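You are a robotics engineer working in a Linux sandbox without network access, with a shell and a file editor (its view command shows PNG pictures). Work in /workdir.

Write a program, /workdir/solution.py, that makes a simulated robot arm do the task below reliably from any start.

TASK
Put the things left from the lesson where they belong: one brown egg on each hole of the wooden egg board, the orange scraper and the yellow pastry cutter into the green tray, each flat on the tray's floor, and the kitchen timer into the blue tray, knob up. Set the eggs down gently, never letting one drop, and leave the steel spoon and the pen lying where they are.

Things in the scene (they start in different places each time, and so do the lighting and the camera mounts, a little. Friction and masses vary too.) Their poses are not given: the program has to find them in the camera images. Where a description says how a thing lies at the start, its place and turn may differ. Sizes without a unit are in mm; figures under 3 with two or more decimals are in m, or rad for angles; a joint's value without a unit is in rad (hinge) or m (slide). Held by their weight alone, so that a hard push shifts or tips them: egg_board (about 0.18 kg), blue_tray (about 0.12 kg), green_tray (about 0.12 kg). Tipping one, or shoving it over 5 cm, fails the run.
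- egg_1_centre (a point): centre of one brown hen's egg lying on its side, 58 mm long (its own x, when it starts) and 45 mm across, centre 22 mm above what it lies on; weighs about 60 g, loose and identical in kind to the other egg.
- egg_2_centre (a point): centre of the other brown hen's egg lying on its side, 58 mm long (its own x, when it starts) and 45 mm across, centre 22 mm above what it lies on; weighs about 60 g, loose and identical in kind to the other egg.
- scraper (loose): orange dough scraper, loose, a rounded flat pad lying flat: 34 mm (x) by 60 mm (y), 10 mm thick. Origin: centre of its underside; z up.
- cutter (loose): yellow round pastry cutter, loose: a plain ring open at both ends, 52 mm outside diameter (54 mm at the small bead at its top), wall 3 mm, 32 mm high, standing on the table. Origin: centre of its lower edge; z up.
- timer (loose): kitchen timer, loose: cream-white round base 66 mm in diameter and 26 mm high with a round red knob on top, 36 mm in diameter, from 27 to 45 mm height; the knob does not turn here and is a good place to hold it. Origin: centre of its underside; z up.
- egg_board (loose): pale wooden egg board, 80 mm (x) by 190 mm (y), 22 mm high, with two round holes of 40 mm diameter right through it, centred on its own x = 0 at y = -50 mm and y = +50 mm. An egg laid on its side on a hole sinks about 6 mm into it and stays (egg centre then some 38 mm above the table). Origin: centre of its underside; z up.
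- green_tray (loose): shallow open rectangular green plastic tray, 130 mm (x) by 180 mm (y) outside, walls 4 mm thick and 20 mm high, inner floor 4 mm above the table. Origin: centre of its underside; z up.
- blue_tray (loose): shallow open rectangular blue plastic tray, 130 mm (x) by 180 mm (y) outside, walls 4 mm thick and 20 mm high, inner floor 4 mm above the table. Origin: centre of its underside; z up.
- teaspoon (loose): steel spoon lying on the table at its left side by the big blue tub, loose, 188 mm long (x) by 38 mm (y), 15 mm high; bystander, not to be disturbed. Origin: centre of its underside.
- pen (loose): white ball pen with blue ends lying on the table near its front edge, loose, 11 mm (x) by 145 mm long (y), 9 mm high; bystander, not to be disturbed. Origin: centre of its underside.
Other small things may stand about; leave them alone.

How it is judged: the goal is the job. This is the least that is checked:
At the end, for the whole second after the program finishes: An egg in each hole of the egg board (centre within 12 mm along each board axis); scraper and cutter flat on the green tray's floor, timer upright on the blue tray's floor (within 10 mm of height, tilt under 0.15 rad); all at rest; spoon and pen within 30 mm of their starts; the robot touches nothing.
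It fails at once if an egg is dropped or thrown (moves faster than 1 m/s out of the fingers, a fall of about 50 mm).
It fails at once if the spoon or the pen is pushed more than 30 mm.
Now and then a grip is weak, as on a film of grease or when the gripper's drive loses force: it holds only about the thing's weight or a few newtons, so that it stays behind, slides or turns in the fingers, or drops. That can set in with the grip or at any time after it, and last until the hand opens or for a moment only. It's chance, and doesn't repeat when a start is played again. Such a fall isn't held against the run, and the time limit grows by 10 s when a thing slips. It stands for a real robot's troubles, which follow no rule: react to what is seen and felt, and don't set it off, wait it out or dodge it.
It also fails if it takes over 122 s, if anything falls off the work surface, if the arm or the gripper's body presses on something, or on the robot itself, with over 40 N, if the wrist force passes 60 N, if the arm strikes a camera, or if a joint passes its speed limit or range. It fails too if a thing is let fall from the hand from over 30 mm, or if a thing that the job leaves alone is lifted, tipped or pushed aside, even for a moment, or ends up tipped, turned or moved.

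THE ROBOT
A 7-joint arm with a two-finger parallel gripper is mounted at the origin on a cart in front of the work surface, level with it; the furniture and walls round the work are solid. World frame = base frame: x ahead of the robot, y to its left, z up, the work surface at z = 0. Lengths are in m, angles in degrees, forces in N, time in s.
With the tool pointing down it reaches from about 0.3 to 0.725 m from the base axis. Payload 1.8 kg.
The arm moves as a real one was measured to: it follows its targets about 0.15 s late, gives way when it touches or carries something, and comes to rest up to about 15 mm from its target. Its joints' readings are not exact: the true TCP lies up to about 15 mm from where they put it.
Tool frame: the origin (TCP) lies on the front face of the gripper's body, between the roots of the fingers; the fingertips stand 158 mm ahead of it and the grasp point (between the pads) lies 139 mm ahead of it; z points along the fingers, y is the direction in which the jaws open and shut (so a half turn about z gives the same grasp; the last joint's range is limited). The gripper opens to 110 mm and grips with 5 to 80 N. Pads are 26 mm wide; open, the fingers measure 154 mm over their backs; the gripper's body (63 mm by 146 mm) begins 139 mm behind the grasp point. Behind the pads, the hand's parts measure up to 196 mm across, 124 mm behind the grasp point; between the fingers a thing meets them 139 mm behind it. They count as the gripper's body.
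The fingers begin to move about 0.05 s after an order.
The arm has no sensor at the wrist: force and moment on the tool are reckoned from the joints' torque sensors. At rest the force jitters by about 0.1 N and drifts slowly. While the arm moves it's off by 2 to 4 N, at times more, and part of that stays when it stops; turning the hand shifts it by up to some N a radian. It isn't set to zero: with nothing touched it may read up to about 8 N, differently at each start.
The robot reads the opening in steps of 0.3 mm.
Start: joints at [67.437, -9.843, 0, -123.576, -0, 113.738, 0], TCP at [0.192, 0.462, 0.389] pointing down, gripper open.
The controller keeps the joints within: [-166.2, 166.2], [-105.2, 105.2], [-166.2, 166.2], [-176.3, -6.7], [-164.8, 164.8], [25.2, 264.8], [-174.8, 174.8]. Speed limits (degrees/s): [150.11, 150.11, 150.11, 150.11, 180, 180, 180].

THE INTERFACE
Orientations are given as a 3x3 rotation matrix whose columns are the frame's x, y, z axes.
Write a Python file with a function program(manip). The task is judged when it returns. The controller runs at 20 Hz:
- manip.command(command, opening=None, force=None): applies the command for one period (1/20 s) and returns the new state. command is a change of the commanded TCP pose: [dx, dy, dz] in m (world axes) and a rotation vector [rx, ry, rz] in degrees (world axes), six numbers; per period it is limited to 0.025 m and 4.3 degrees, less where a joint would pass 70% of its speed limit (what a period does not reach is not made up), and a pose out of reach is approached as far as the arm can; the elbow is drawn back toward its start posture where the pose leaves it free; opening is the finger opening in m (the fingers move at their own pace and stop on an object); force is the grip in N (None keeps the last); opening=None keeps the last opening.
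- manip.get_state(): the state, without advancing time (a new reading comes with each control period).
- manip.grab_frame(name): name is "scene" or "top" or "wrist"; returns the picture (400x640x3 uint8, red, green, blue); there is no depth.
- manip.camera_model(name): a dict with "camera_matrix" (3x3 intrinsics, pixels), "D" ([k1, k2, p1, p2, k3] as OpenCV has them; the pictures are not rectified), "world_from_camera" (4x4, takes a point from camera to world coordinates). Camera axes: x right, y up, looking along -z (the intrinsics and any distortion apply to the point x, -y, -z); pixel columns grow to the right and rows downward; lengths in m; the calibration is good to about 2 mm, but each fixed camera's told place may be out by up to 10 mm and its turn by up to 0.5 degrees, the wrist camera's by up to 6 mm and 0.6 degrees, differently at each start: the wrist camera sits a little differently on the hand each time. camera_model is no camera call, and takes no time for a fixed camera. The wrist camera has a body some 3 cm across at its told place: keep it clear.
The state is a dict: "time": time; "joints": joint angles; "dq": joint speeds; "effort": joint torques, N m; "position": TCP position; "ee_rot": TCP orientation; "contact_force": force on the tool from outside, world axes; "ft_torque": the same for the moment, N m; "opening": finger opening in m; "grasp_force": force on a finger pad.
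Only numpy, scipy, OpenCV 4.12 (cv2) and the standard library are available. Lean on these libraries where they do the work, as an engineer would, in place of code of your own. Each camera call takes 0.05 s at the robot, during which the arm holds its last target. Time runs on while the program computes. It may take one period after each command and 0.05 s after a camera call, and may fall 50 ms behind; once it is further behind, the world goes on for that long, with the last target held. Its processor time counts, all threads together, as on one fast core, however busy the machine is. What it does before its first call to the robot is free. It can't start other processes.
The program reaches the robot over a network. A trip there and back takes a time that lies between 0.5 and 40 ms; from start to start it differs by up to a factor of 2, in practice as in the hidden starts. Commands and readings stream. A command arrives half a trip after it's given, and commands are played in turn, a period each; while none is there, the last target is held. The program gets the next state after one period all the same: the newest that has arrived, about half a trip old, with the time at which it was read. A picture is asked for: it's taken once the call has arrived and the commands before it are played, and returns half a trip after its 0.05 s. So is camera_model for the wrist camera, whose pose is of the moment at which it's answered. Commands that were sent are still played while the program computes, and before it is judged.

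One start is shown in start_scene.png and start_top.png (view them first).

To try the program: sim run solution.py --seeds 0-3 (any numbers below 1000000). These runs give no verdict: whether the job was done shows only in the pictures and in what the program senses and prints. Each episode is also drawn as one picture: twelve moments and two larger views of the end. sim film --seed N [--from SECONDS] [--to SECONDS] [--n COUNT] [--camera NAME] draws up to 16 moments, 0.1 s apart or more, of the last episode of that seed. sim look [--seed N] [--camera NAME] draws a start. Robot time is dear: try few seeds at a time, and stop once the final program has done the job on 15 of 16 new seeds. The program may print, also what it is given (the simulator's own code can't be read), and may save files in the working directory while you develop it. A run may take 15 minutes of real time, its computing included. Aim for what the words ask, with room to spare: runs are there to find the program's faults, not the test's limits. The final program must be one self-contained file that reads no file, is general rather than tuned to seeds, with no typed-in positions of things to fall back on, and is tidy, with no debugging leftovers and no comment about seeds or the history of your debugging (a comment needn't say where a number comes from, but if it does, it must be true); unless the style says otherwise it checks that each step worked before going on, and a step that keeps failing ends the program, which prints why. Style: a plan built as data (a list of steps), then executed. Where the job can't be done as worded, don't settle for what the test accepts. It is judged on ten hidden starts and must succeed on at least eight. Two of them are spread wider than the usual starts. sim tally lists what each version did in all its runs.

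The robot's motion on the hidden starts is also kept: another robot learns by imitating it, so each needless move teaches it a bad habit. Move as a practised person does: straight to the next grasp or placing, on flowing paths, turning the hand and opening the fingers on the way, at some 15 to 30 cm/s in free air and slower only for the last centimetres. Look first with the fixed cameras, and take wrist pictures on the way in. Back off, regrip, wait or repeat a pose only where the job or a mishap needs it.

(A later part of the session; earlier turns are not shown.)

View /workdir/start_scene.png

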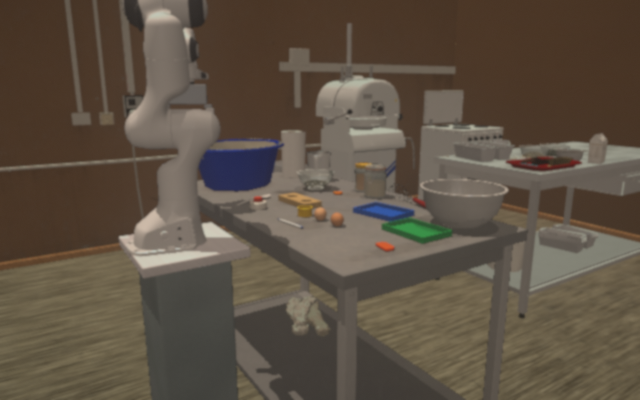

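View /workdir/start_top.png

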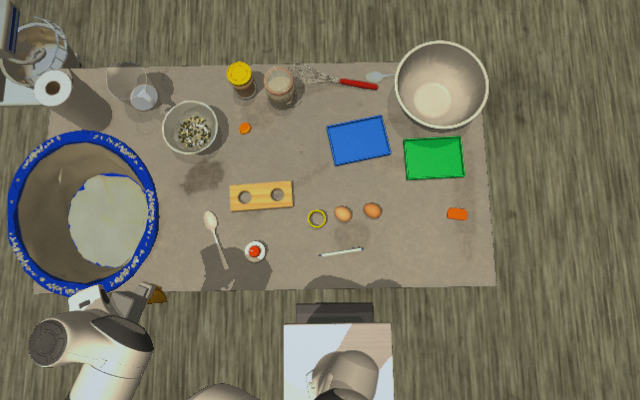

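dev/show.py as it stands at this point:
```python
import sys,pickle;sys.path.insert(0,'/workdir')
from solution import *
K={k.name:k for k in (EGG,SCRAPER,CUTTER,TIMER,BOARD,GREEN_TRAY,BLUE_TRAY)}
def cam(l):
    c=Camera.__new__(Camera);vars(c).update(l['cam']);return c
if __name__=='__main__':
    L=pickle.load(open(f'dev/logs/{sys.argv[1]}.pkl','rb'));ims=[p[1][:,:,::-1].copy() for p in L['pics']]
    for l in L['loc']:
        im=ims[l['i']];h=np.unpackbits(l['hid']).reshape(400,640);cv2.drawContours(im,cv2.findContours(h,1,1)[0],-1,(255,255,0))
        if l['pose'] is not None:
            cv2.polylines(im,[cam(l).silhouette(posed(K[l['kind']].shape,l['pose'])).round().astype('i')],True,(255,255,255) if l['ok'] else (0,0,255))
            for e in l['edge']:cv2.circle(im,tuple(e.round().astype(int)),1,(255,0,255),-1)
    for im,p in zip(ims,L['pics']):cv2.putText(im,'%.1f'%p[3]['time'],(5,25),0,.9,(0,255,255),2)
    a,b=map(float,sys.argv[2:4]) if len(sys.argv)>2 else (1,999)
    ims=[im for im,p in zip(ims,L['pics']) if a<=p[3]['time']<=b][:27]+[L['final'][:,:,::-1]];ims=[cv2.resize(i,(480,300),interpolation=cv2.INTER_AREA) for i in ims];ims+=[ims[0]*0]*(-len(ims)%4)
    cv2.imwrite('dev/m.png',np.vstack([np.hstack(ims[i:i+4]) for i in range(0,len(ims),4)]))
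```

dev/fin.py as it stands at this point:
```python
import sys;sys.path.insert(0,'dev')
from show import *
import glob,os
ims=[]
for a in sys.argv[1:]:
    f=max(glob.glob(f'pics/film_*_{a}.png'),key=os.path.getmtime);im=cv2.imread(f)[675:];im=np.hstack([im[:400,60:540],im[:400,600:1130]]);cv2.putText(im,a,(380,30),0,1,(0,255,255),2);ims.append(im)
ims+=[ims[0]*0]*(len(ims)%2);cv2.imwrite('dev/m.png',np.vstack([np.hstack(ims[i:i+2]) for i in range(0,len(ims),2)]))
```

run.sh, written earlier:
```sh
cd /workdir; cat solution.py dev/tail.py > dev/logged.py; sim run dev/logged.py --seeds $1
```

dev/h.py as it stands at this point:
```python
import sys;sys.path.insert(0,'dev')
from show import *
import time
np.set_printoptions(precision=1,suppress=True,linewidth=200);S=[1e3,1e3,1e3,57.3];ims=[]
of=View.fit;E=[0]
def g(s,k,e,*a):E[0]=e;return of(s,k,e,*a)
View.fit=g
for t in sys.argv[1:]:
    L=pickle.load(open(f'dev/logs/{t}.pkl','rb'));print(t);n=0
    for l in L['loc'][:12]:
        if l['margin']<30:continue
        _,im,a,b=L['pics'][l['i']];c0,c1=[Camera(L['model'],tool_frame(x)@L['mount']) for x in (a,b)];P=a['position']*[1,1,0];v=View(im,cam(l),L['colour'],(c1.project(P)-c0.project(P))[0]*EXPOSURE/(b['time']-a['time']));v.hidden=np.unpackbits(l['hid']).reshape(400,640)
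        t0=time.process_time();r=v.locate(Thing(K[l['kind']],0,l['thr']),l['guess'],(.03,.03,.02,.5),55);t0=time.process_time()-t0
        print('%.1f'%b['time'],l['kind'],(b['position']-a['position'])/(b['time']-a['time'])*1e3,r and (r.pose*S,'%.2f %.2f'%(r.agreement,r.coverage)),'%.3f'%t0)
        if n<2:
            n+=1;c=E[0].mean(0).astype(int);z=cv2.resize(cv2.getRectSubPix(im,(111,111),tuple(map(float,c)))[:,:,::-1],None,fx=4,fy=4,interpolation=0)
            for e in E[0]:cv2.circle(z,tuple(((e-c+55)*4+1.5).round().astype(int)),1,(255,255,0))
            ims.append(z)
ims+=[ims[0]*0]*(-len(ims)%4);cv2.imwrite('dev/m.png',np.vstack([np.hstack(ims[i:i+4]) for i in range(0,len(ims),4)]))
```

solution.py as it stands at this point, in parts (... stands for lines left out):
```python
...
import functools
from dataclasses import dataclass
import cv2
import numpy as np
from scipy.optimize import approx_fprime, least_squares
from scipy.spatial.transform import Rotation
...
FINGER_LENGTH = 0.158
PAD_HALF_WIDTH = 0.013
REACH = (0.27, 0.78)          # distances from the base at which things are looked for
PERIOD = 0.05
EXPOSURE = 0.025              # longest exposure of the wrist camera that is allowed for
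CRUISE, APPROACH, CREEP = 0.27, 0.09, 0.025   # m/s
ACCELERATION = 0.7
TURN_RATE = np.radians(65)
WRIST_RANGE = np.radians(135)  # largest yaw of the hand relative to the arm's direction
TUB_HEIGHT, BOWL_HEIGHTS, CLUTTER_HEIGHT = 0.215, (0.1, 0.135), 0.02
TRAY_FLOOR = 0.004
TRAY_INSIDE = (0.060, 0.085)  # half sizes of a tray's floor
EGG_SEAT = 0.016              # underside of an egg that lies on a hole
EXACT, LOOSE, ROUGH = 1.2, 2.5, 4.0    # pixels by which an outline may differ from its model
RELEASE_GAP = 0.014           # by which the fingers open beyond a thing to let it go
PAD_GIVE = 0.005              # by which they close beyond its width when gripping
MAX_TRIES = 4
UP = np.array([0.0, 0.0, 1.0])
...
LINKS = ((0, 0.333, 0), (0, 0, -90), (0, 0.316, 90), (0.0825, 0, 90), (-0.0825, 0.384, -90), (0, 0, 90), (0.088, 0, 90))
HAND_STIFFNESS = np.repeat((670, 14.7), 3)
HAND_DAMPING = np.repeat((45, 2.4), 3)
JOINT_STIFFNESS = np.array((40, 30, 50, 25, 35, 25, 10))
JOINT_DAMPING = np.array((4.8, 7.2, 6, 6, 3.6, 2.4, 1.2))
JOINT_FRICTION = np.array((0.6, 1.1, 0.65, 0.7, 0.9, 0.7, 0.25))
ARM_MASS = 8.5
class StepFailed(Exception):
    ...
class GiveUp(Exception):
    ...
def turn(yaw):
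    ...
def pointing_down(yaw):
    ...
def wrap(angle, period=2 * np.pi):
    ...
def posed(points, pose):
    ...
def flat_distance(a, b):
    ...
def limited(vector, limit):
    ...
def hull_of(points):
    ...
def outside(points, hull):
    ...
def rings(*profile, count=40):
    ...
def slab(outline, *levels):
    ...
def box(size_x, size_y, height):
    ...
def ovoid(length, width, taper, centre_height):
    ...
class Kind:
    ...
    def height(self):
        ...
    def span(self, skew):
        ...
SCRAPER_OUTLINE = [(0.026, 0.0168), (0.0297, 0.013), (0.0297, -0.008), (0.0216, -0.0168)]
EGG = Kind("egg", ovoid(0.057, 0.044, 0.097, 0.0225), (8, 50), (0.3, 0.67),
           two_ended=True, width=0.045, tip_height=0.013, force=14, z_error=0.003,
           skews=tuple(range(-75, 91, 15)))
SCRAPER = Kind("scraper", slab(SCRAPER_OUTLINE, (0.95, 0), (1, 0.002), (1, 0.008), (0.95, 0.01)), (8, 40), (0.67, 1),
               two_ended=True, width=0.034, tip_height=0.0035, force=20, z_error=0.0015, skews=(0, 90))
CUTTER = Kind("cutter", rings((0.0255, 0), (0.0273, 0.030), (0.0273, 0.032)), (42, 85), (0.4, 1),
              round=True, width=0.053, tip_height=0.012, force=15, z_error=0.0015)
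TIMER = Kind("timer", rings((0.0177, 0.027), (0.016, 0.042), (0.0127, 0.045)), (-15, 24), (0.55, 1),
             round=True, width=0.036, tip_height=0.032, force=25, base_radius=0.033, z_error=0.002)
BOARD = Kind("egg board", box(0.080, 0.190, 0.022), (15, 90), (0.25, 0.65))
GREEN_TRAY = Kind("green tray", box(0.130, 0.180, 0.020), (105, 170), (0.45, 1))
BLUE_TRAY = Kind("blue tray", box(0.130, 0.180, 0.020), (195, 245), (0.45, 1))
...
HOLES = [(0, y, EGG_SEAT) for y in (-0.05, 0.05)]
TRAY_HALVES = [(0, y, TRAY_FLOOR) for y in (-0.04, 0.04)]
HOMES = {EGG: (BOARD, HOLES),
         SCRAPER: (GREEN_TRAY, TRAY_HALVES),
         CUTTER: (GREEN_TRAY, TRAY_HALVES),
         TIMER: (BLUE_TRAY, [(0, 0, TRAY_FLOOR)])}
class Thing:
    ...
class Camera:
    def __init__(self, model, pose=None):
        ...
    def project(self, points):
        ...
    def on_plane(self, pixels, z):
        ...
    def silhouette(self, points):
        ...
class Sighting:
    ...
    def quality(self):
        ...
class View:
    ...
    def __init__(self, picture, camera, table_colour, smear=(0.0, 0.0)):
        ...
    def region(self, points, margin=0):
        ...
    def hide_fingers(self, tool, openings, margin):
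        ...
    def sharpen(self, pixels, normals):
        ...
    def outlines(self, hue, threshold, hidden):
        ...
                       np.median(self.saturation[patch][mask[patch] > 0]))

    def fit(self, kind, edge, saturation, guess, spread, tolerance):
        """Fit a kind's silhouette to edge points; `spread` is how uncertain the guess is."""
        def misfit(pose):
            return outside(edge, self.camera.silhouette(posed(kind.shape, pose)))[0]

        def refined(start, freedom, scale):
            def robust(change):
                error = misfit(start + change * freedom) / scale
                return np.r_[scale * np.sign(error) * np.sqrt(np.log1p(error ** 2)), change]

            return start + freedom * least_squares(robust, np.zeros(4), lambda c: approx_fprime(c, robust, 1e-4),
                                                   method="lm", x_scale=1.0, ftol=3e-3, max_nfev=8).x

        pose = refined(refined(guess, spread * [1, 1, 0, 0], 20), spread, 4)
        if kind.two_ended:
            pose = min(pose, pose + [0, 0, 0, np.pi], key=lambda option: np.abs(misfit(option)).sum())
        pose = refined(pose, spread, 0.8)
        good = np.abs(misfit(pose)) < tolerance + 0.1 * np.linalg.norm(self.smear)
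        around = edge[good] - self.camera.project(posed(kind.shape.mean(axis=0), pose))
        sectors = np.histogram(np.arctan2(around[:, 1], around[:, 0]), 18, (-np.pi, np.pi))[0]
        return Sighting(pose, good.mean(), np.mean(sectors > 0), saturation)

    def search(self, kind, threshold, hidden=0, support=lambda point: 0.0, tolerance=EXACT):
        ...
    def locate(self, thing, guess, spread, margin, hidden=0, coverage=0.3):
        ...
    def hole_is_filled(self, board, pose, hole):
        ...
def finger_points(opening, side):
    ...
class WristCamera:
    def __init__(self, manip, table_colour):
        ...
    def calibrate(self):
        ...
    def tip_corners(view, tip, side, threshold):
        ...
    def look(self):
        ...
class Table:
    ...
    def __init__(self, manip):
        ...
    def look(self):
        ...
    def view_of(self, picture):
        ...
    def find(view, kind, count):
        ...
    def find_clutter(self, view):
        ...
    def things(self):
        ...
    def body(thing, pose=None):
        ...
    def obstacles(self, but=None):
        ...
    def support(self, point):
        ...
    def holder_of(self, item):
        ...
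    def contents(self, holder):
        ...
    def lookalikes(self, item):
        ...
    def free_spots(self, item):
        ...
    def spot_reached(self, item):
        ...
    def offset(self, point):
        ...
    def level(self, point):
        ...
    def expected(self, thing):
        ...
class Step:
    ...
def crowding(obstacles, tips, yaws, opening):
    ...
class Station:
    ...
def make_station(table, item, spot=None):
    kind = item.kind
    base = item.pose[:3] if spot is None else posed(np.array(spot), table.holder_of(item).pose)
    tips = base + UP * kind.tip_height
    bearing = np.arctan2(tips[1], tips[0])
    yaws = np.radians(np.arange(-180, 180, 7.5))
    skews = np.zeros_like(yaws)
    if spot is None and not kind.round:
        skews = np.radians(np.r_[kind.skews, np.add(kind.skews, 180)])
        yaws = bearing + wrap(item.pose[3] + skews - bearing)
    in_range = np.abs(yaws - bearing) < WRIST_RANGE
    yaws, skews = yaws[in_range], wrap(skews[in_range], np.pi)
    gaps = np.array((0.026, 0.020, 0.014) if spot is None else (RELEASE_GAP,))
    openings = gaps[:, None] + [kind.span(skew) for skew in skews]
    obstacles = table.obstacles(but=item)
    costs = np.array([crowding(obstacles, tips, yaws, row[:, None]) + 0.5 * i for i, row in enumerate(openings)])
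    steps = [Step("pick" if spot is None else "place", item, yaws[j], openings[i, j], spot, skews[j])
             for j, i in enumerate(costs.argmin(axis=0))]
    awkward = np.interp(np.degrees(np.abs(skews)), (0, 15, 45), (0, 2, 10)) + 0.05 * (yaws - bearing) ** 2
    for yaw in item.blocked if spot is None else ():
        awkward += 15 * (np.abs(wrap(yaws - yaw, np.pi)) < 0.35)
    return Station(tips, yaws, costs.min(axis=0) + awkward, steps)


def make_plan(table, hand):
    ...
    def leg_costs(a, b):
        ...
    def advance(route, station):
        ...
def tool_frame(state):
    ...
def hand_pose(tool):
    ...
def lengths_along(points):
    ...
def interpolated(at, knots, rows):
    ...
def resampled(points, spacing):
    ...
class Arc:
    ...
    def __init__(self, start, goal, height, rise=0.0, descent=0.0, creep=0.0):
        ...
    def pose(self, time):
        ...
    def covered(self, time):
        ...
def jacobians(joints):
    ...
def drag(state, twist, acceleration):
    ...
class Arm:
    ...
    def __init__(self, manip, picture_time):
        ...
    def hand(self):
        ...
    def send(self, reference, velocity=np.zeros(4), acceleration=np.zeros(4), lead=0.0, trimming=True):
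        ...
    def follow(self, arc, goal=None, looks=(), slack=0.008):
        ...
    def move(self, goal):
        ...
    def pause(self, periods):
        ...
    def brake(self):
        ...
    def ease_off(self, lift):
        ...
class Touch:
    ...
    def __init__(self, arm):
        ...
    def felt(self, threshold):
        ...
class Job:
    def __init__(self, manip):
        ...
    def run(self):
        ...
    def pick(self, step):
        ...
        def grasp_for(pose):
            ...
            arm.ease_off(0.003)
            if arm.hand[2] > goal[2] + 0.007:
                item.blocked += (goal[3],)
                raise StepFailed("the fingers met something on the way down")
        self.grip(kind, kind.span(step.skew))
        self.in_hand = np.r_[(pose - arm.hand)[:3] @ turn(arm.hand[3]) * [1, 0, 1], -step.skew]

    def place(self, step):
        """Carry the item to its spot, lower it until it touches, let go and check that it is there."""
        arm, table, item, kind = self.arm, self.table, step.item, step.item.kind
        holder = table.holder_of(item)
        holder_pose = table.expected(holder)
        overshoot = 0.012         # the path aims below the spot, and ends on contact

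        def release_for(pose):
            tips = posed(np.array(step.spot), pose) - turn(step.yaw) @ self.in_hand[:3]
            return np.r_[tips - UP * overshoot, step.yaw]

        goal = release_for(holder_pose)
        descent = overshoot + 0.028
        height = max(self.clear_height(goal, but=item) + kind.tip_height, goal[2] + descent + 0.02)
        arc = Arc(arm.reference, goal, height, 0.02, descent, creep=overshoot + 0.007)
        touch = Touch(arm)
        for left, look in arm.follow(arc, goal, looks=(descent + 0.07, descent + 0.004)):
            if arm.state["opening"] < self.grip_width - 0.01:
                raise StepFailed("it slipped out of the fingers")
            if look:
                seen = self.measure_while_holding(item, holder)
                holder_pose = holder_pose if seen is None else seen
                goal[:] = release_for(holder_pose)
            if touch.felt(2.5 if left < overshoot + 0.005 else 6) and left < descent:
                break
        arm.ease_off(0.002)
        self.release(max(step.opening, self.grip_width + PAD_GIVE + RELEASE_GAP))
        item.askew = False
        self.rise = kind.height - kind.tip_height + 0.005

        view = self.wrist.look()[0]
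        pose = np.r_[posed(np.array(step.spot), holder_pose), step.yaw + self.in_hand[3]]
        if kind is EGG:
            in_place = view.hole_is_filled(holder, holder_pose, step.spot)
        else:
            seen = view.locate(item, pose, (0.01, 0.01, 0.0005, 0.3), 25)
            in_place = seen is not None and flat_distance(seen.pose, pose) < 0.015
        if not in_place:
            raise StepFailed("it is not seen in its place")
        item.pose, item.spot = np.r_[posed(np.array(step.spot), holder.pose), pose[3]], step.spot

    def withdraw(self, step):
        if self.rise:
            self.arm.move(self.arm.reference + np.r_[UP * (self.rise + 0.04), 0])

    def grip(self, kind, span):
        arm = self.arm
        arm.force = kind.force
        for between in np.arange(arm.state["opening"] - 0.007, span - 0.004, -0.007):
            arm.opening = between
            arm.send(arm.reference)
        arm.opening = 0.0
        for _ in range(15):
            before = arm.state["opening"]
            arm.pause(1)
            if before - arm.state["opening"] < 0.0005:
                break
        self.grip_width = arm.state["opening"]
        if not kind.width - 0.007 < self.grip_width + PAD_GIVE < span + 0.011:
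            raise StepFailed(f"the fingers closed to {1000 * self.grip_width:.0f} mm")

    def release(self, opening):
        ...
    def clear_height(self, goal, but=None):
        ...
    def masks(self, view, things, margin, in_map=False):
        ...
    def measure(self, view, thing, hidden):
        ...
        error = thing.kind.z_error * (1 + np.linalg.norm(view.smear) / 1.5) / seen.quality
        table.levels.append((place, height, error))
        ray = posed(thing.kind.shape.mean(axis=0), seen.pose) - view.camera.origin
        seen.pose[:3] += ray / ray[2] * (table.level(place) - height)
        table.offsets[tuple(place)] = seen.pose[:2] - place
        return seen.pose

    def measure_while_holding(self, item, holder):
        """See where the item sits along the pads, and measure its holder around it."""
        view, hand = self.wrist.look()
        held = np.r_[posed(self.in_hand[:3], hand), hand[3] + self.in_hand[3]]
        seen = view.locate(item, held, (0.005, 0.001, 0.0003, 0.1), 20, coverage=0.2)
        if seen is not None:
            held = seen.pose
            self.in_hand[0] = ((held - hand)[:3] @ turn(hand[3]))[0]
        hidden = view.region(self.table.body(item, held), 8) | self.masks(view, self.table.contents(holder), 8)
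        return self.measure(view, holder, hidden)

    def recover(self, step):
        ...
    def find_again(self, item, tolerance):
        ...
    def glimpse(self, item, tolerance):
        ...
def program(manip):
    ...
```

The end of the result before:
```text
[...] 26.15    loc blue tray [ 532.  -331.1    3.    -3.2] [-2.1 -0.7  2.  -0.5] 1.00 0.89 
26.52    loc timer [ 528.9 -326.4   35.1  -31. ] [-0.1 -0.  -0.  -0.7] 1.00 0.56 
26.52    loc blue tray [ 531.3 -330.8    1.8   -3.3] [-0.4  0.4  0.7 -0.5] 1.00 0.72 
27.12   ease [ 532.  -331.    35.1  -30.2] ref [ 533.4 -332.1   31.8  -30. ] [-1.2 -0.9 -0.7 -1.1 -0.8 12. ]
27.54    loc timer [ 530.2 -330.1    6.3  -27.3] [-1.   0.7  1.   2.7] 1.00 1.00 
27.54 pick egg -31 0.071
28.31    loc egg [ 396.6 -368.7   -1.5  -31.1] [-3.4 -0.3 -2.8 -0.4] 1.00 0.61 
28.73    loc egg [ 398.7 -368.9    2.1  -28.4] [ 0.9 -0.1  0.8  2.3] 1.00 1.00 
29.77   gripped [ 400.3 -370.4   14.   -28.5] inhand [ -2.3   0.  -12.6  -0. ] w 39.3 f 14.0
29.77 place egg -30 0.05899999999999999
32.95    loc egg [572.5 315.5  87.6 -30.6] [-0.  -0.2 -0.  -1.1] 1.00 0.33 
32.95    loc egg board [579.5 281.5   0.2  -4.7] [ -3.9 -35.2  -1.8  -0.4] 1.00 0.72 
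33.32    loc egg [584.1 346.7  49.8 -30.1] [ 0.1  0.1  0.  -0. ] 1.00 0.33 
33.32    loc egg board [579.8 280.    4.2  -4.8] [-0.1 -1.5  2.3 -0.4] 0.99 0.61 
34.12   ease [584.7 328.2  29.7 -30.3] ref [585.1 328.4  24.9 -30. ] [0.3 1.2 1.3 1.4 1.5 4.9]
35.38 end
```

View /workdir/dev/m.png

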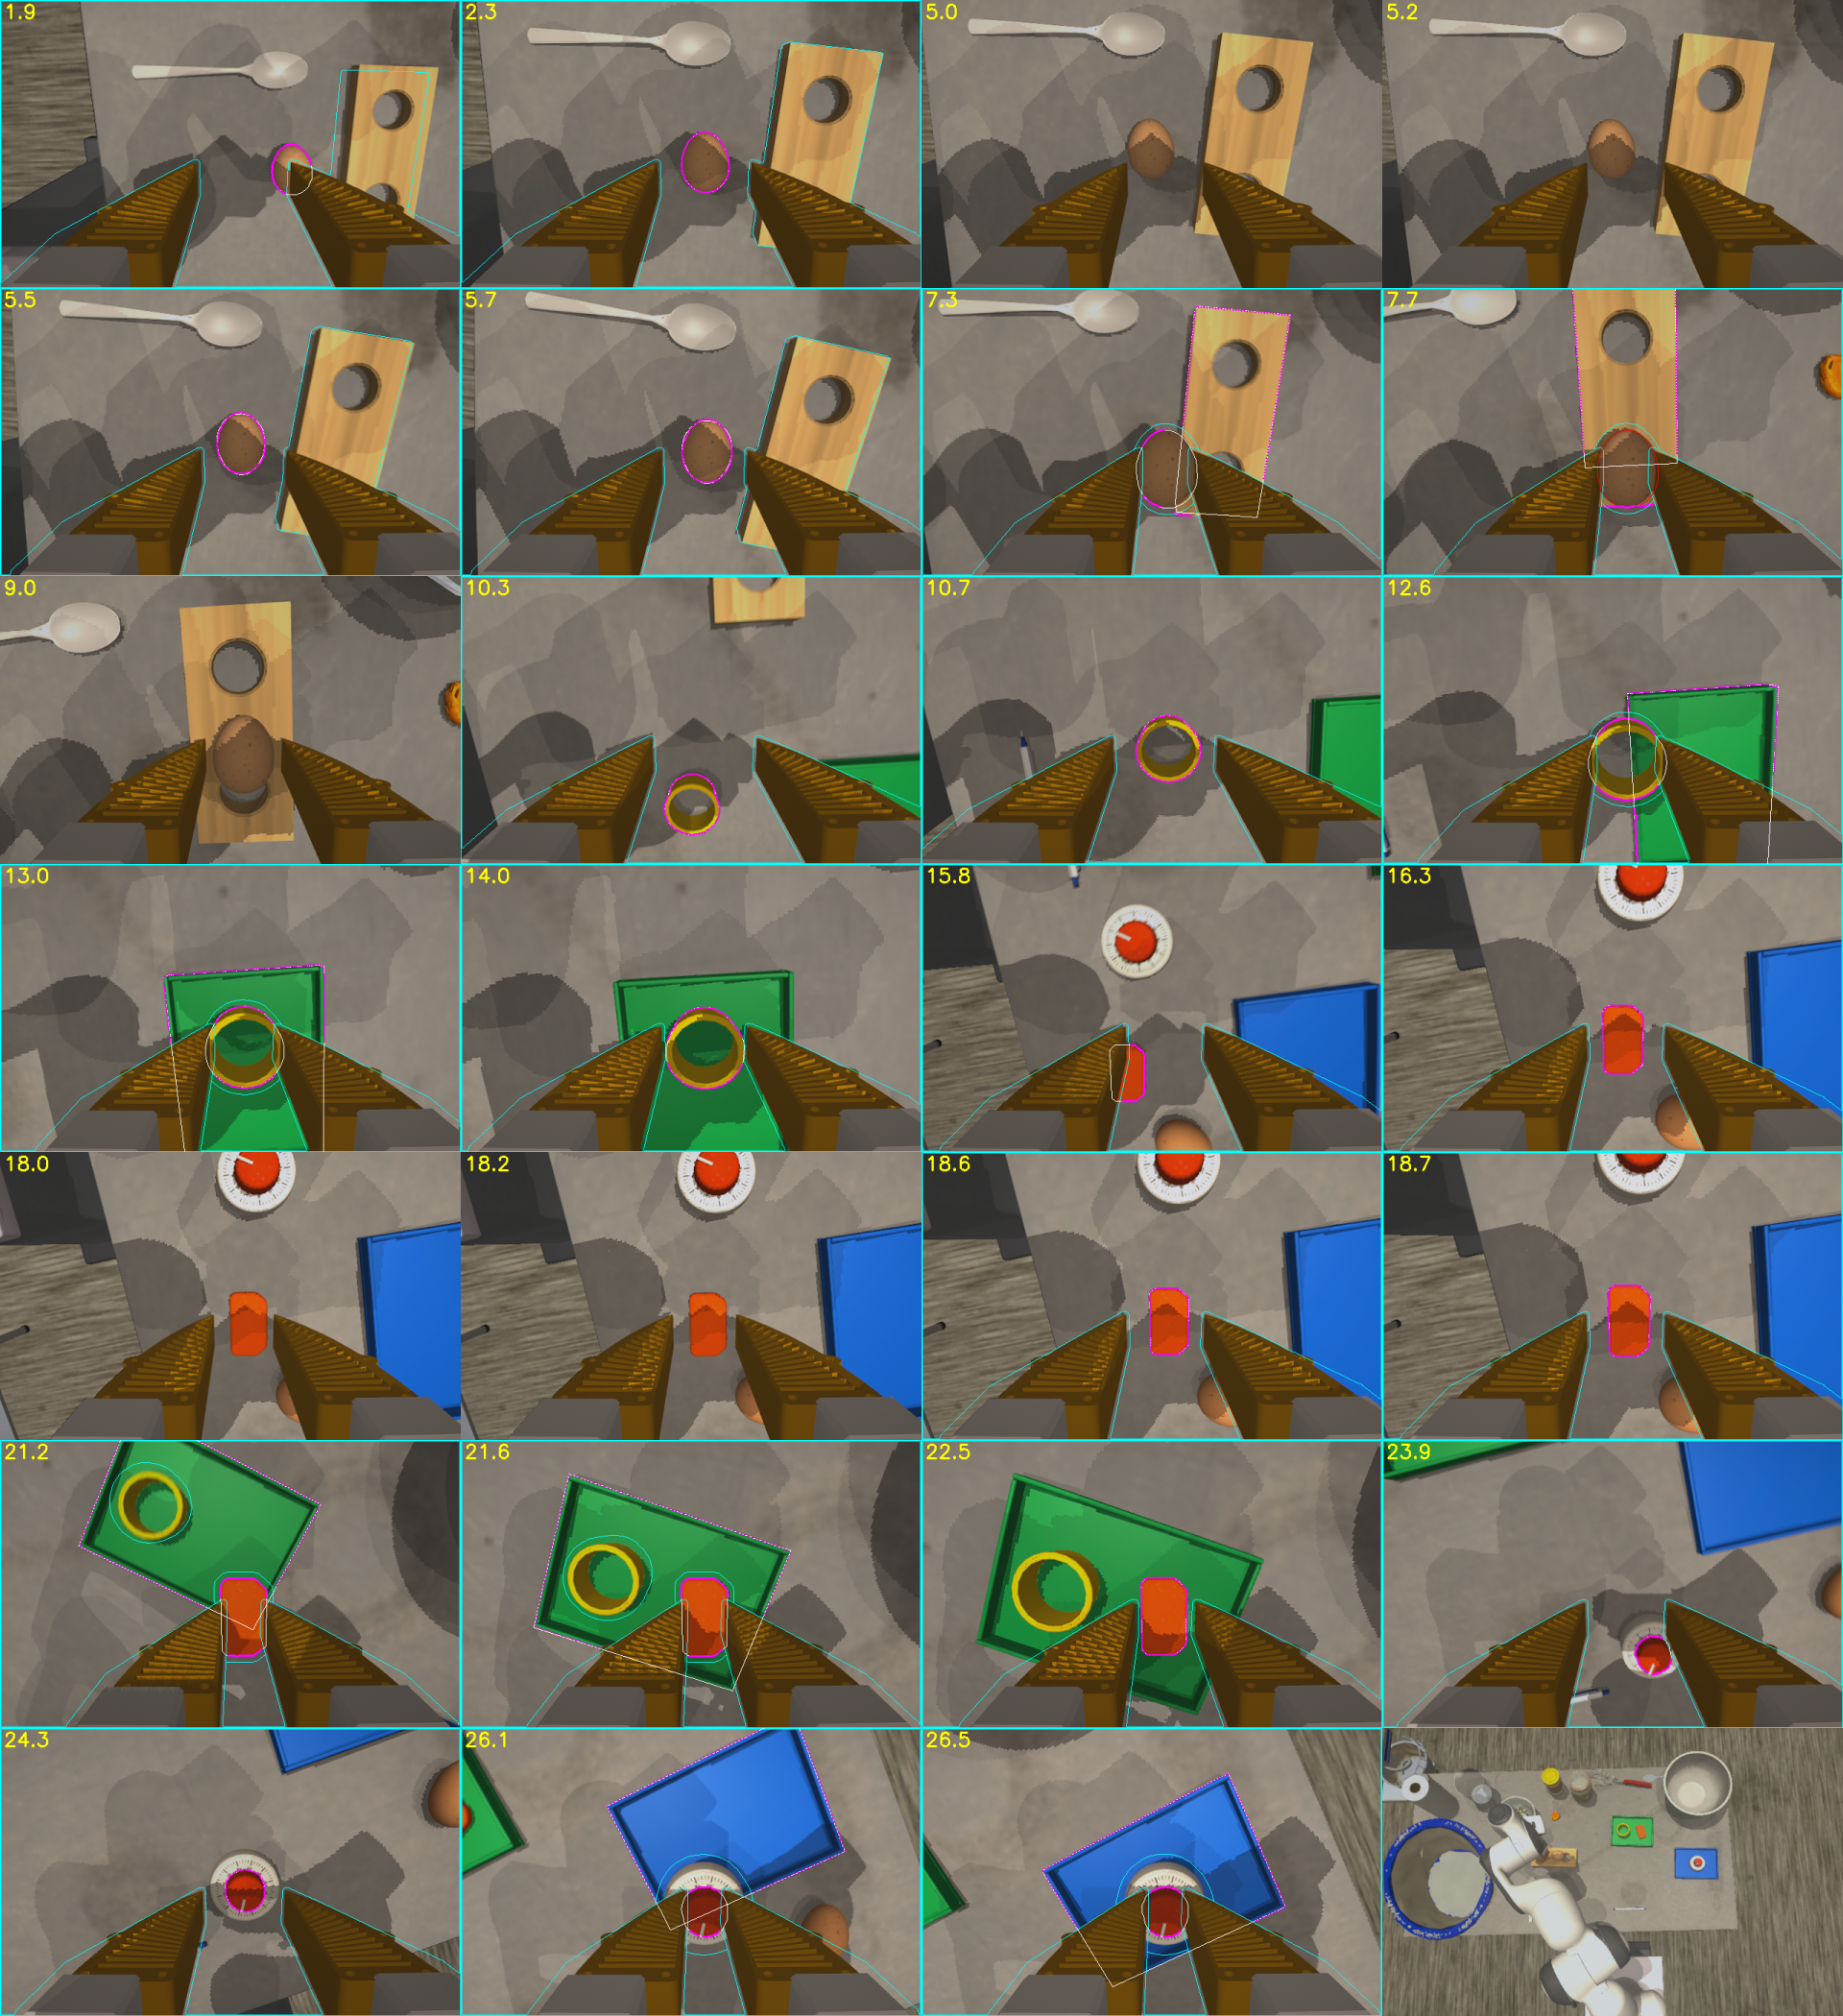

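```bash
cd /workdir; python3 - <<'E'
exec(open('/workdir/dev/ed.py').read())
between("        def refined(start","        around = edge",'''        def refined(start, free, scale):
            def robust(change):
                pose = start + change * spread * free
                error = misfit(pose) / scale
                return np.r_[scale * np.sign(error) * np.sqrt(np.log1p(error ** 2)), (start - guess) / spread + change]

            result = least_squares(robust, np.zeros(4), lambda change: approx_fprime(change, robust, 1e-4),
                                   method="lm", x_scale=1.0, ftol=3e-3, max_nfev=8)
            return start + result.x * spread * free

        pose = refined(refined(guess, np.array([1, 1, 0, 0]), 20), 1, 4)
        half_turn = np.array([0, 0, 0, np.pi])
        if kind.two_ended and np.abs(misfit(pose + half_turn)).sum() < np.abs(misfit(pose)).sum():
            pose, guess = pose + half_turn, guess + half_turn
        pose = refined(pose, 1, 0.8)
        good = np.abs(misfit(pose)) < tolerance + 0.1 * np.linalg.norm(self.smear)

        # In a direction that hardly any seen edge faces, the picture tells nothing: keep the guess.
        facing = approx_fprime(pose, misfit, 1e-6)[good, :2]
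        facing /= np.linalg.norm(facing, axis=1, keepdims=True) + 1e-9
        counts, directions = np.linalg.eigh(facing.T @ facing)
        blind = directions[:, counts < 6]
        pose[:2] -= blind @ blind.T @ (pose - guess)[:2]

''')
rep("""        awkward += 15 * (np.abs(wrap(yaws - yaw, np.pi)) < 0.35)
""","""        awkward += 15 * (np.abs(wrap(yaws - yaw, np.pi)) < 0.35)
    if spot in HOLES:         # looking along the board, the wrist camera sees neither of its ends
        x, y = (table.holders[BOARD].pose[:3] - tips)[:2]
        awkward += 2 * (np.abs(wrap(yaws - np.arctan2(y, x))) < 0.4)
""")
between("    def place(self","        self.release(max(",'''    def place(self, step):
        """Set the item down on its spot, let go, and check that it is there."""
        table, item, kind = self.table, step.item, step.item.kind
        holder = table.holder_of(item)
        holder_pose = self.set_down(step, table.expected(holder))
        if kind is EGG:
            holder_pose = self.seat(step, holder_pose)
''')
rep("    def grip(self, kind, span):",'''    def tips_over(self, step, holder_pose):
        """Where the fingertips are when the held item lies on its spot."""
        return posed(np.array(step.spot), holder_pose) - turn(step.yaw) @ self.in_hand[:3]

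    def set_down(self, step, holder_pose):
        """Carry the held item to its spot and lower it until it touches.  Returns the holder's pose."""
        arm, item = self.arm, step.item
        overshoot = 0.012         # the path aims below the spot, and ends on contact
        goal = np.r_[self.tips_over(step, holder_pose) - UP * overshoot, step.yaw]
        descent = overshoot + 0.028
        height = max(self.clear_height(goal, but=item) + item.kind.tip_height, goal[2] + descent + 0.02)
        arc = Arc(arm.reference, goal, height, 0.02, descent, creep=overshoot + 0.008)
        touch = Touch(arm)
        for left, look in arm.follow(arc, goal, looks=(descent + 0.07, descent + 0.004)):
            if arm.state["opening"] < self.grip_width - 0.01:
                raise StepFailed("it slipped out of the fingers")
            if look:
                holder_pose = self.measure_while_holding(item, holder_pose)
                goal[:3] = self.tips_over(step, holder_pose) - UP * overshoot
            if touch.felt(2.5 if left < overshoot + 0.005 else 6) and left < descent:
                break
        arm.ease_off(0.002)
        return holder_pose

    def seat(self, step, board_pose):
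        """Make sure, before letting go, that an egg has come down on its hole.  Returns the board's pose."""
        for attempt in range(MAX_TRIES):
            if attempt:
                print("place egg: it is beside its hole, moving it over")
                board_pose = self.set_down(step, board_pose)
            board_pose = self.measure_while_holding(step.item, board_pose)
            if flat_distance(self.arm.hand, self.tips_over(step, board_pose)) < 0.008:
                return board_pose
        raise GiveUp("the egg keeps coming down beside its hole")

    def grip(self, kind, span):''')
rep('''    def measure_while_holding(self, item, holder):
        """See where the item sits along the pads, and measure its holder around it."""
''','''    def measure_while_holding(self, item, holder_pose):
        """See where the item sits along the pads.  Returns its holder's pose, updated if it is seen."""
        holder = self.table.holder_of(item)
''')
rep("        return self.measure(view, holder, hidden)\n","        measured = self.measure(view, holder, hidden)\n        return holder_pose if measured is None else measured\n")
save()
E
cat > dev/r.py <<'E'
import sys,glob,time;sys.path.insert(0,'dev')
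from show import *
np.set_printoptions(precision=1,suppress=True,linewidth=200);n=0;ts=[]
for t in '9b96 3e32 967e e675 c467 9709 c7b8 a124'.split():
    L=pickle.load(open(f'dev/logs/{t}.pkl','rb'))
    for l in L['loc']:
        _,im,a,b=L['pics'][l['i']];c0,c1=[Camera(L['model'],tool_frame(x)@L['mount']) for x in (a,b)];P=a['position']*[1,1,0]
        v=View(im,cam(l),L['colour'],(c1.project(P)-c0.project(P))[0]*EXPOSURE/(b['time']-a['time']));v.hidden=np.unpackbits(l['hid']).reshape(400,640)
        t0=time.process_time();r=v.locate(Thing(K[l['kind']],0,l['thr'],askew=l['spread'][2]==1e-4),l['guess'],l['spread'],l['margin'],coverage=.2);n+=1;ts.append(time.process_time()-t0)
        if l['ok'] and (r is None or flat_distance(r.pose,l['pose'])>.002):print(t,'%.1f'%b['time'],l['kind'],l['margin'],r and (r.pose-l['guess'])*1e3,(l['pose']-l['guess'])*1e3)
print(n,np.mean(ts),max(ts))
E
export OPENBLAS_NUM_THREADS=1; python3 dev/r.py;  python3 dev/off.py | grep -E "\(|the|^\["
cat > dev/shift.py <<'E'

_sd=Job.set_down;_seen=set()
def _f(s,step,hp):
    if step.item.kind is EGG and step.item not in _seen:
        _seen.add(step.item);o=s.tips_over;s.tips_over=lambda a,b:o(a,b)+[0,-np.sign(step.spot[1])*.022,0];r=_sd(s,step,hp);del s.tips_over;return r
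    return _sd(s,step,hp)
Job.set_down=_f
E
cat solution.py dev/shift.py dev/tail.py > dev/shifted.py; sim run dev/shifted.py --seeds 25; bash dev/run.sh 1001,1004; python3 dev/fin.py 25 1001 1004
```

View /workdir/dev/m.png

```text
9b96 7.7 egg board 50 [-2.7  0.2  5.1 -4.6] [ 0.3 37.5  5.1 -4.8]
3e32 16.5 scraper 50 [  -3.5   -2.1   -4.  3137.9] [-0.2  2.1  6.7 -1.8]
c7b8 9.7 egg board 50 [ -6.5   0.3   6.6 -17.5] [ -6.3   5.2   6.8 -17.8]
287 0.01266307906271778 0.02186016699999982
2 0.43 0.08 [2.7 5.1 1.3] t7 t-22 e-25(1.7) e-22 e-27 e-15 c-15 c0 s1 s0
12 0.35 0.08 [-1.6  1.8  4.3] e123 e38 e32 e0 c-30 c-30 s-40(0.4) s-38 t-38 t-38
23 0.29 0.07 [ 1.6 -0.1 -1.7] e92 e82 e81(0.4) e38 t15 t15 c15 c7 s7 s7
24 0.34 0.09 [-5.   5.8 -1.2] s74(0.7) s53 c0 c0 e-30 e-38 e-55 e-22 t-22 t-22
25 0.35 0.08 [5.1 2.6 1.9] e75(2.0) e60 t60 t60 s59 s15 e-10 e-7 c-7 c0
28 0.34 0.08 [-3.6  3.2 -1.6] t38 t0 s-9 s-30 c-38 c-45 e-78 e7 e12 e30(0.7)
29 0.40 0.13 [3.2 0.5 3.3] e16 e7(0.7) t7 t7 s8 s-68 e-89 e-30 c-30 c-30
30 0.33 0.08 [ 2.6  1.3 -2.3] e40 e30 t30 t22 c22 c-38 s-59 s-60 e-117(2.2) e-75
[0.7 1.1 1.3] [2.6 2.6 2.5]
seed 25: ran (35.38 s, 0.46 s of it while the program computed)
  peaks (forces smoothed over 0.04 s; joint_speed as a share of its limit): {'wrist_N': 7.16, 'joint_speed': 0.42}
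  printed:
    place egg: it is beside its hole, moving it over
    place egg: it is beside its hole, moving it over
    place timer: it slipped out of the fingers
    done: everything is in its place
    log d3b0
seed 25 drawn, picture: /workdir/pics/film_63_25.png
1 run
seed 1001: ran (31.01 s, 0.32 s of it while the program computed)
  peaks (forces smoothed over 0.04 s; joint_speed as a share of its limit): {'wrist_N': 8.56, 'joint_speed': 0.43}
  printed:
    done: everything is in its place
    log 9b96
seed 1004: ran (30.15 s, 0.33 s of it while the program computed)
  peaks (forces smoothed over 0.04 s; joint_speed as a share of its limit): {'wrist_N': 8.04, 'joint_speed': 0.48}
  printed:
    done: everything is in its place
    log 714b
seed 1001 drawn, picture: /workdir/pics/film_65_1001.png
seed 1004 drawn, picture: /workdir/pics/film_65_1004.png
2 run
```

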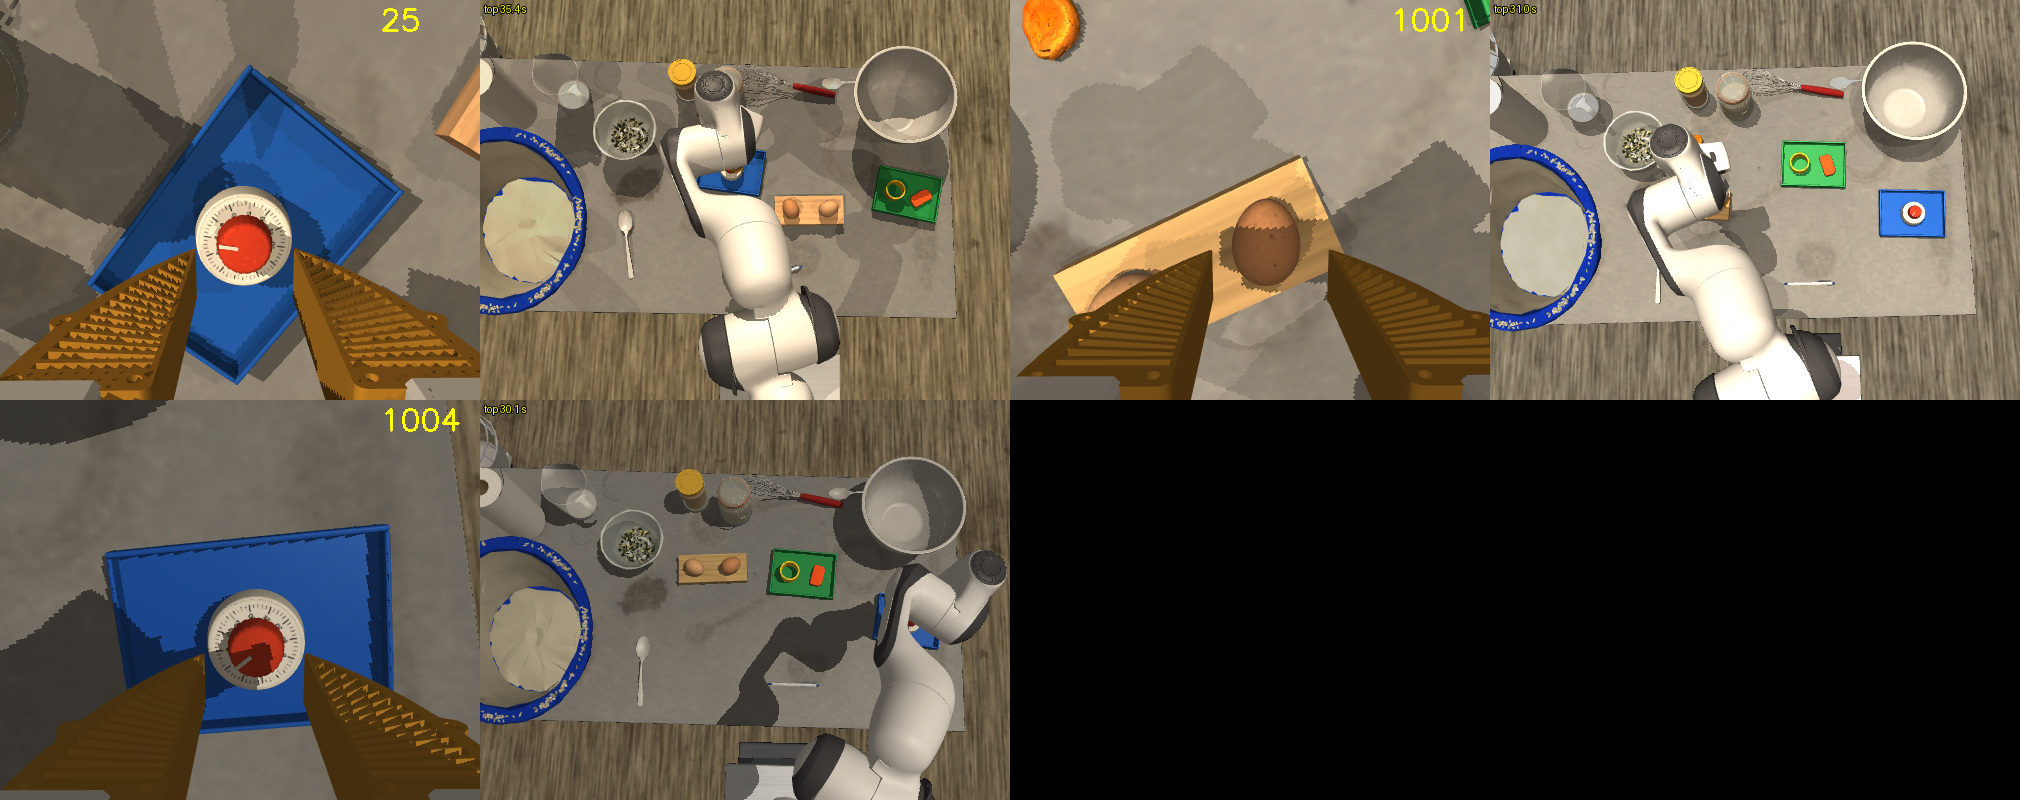

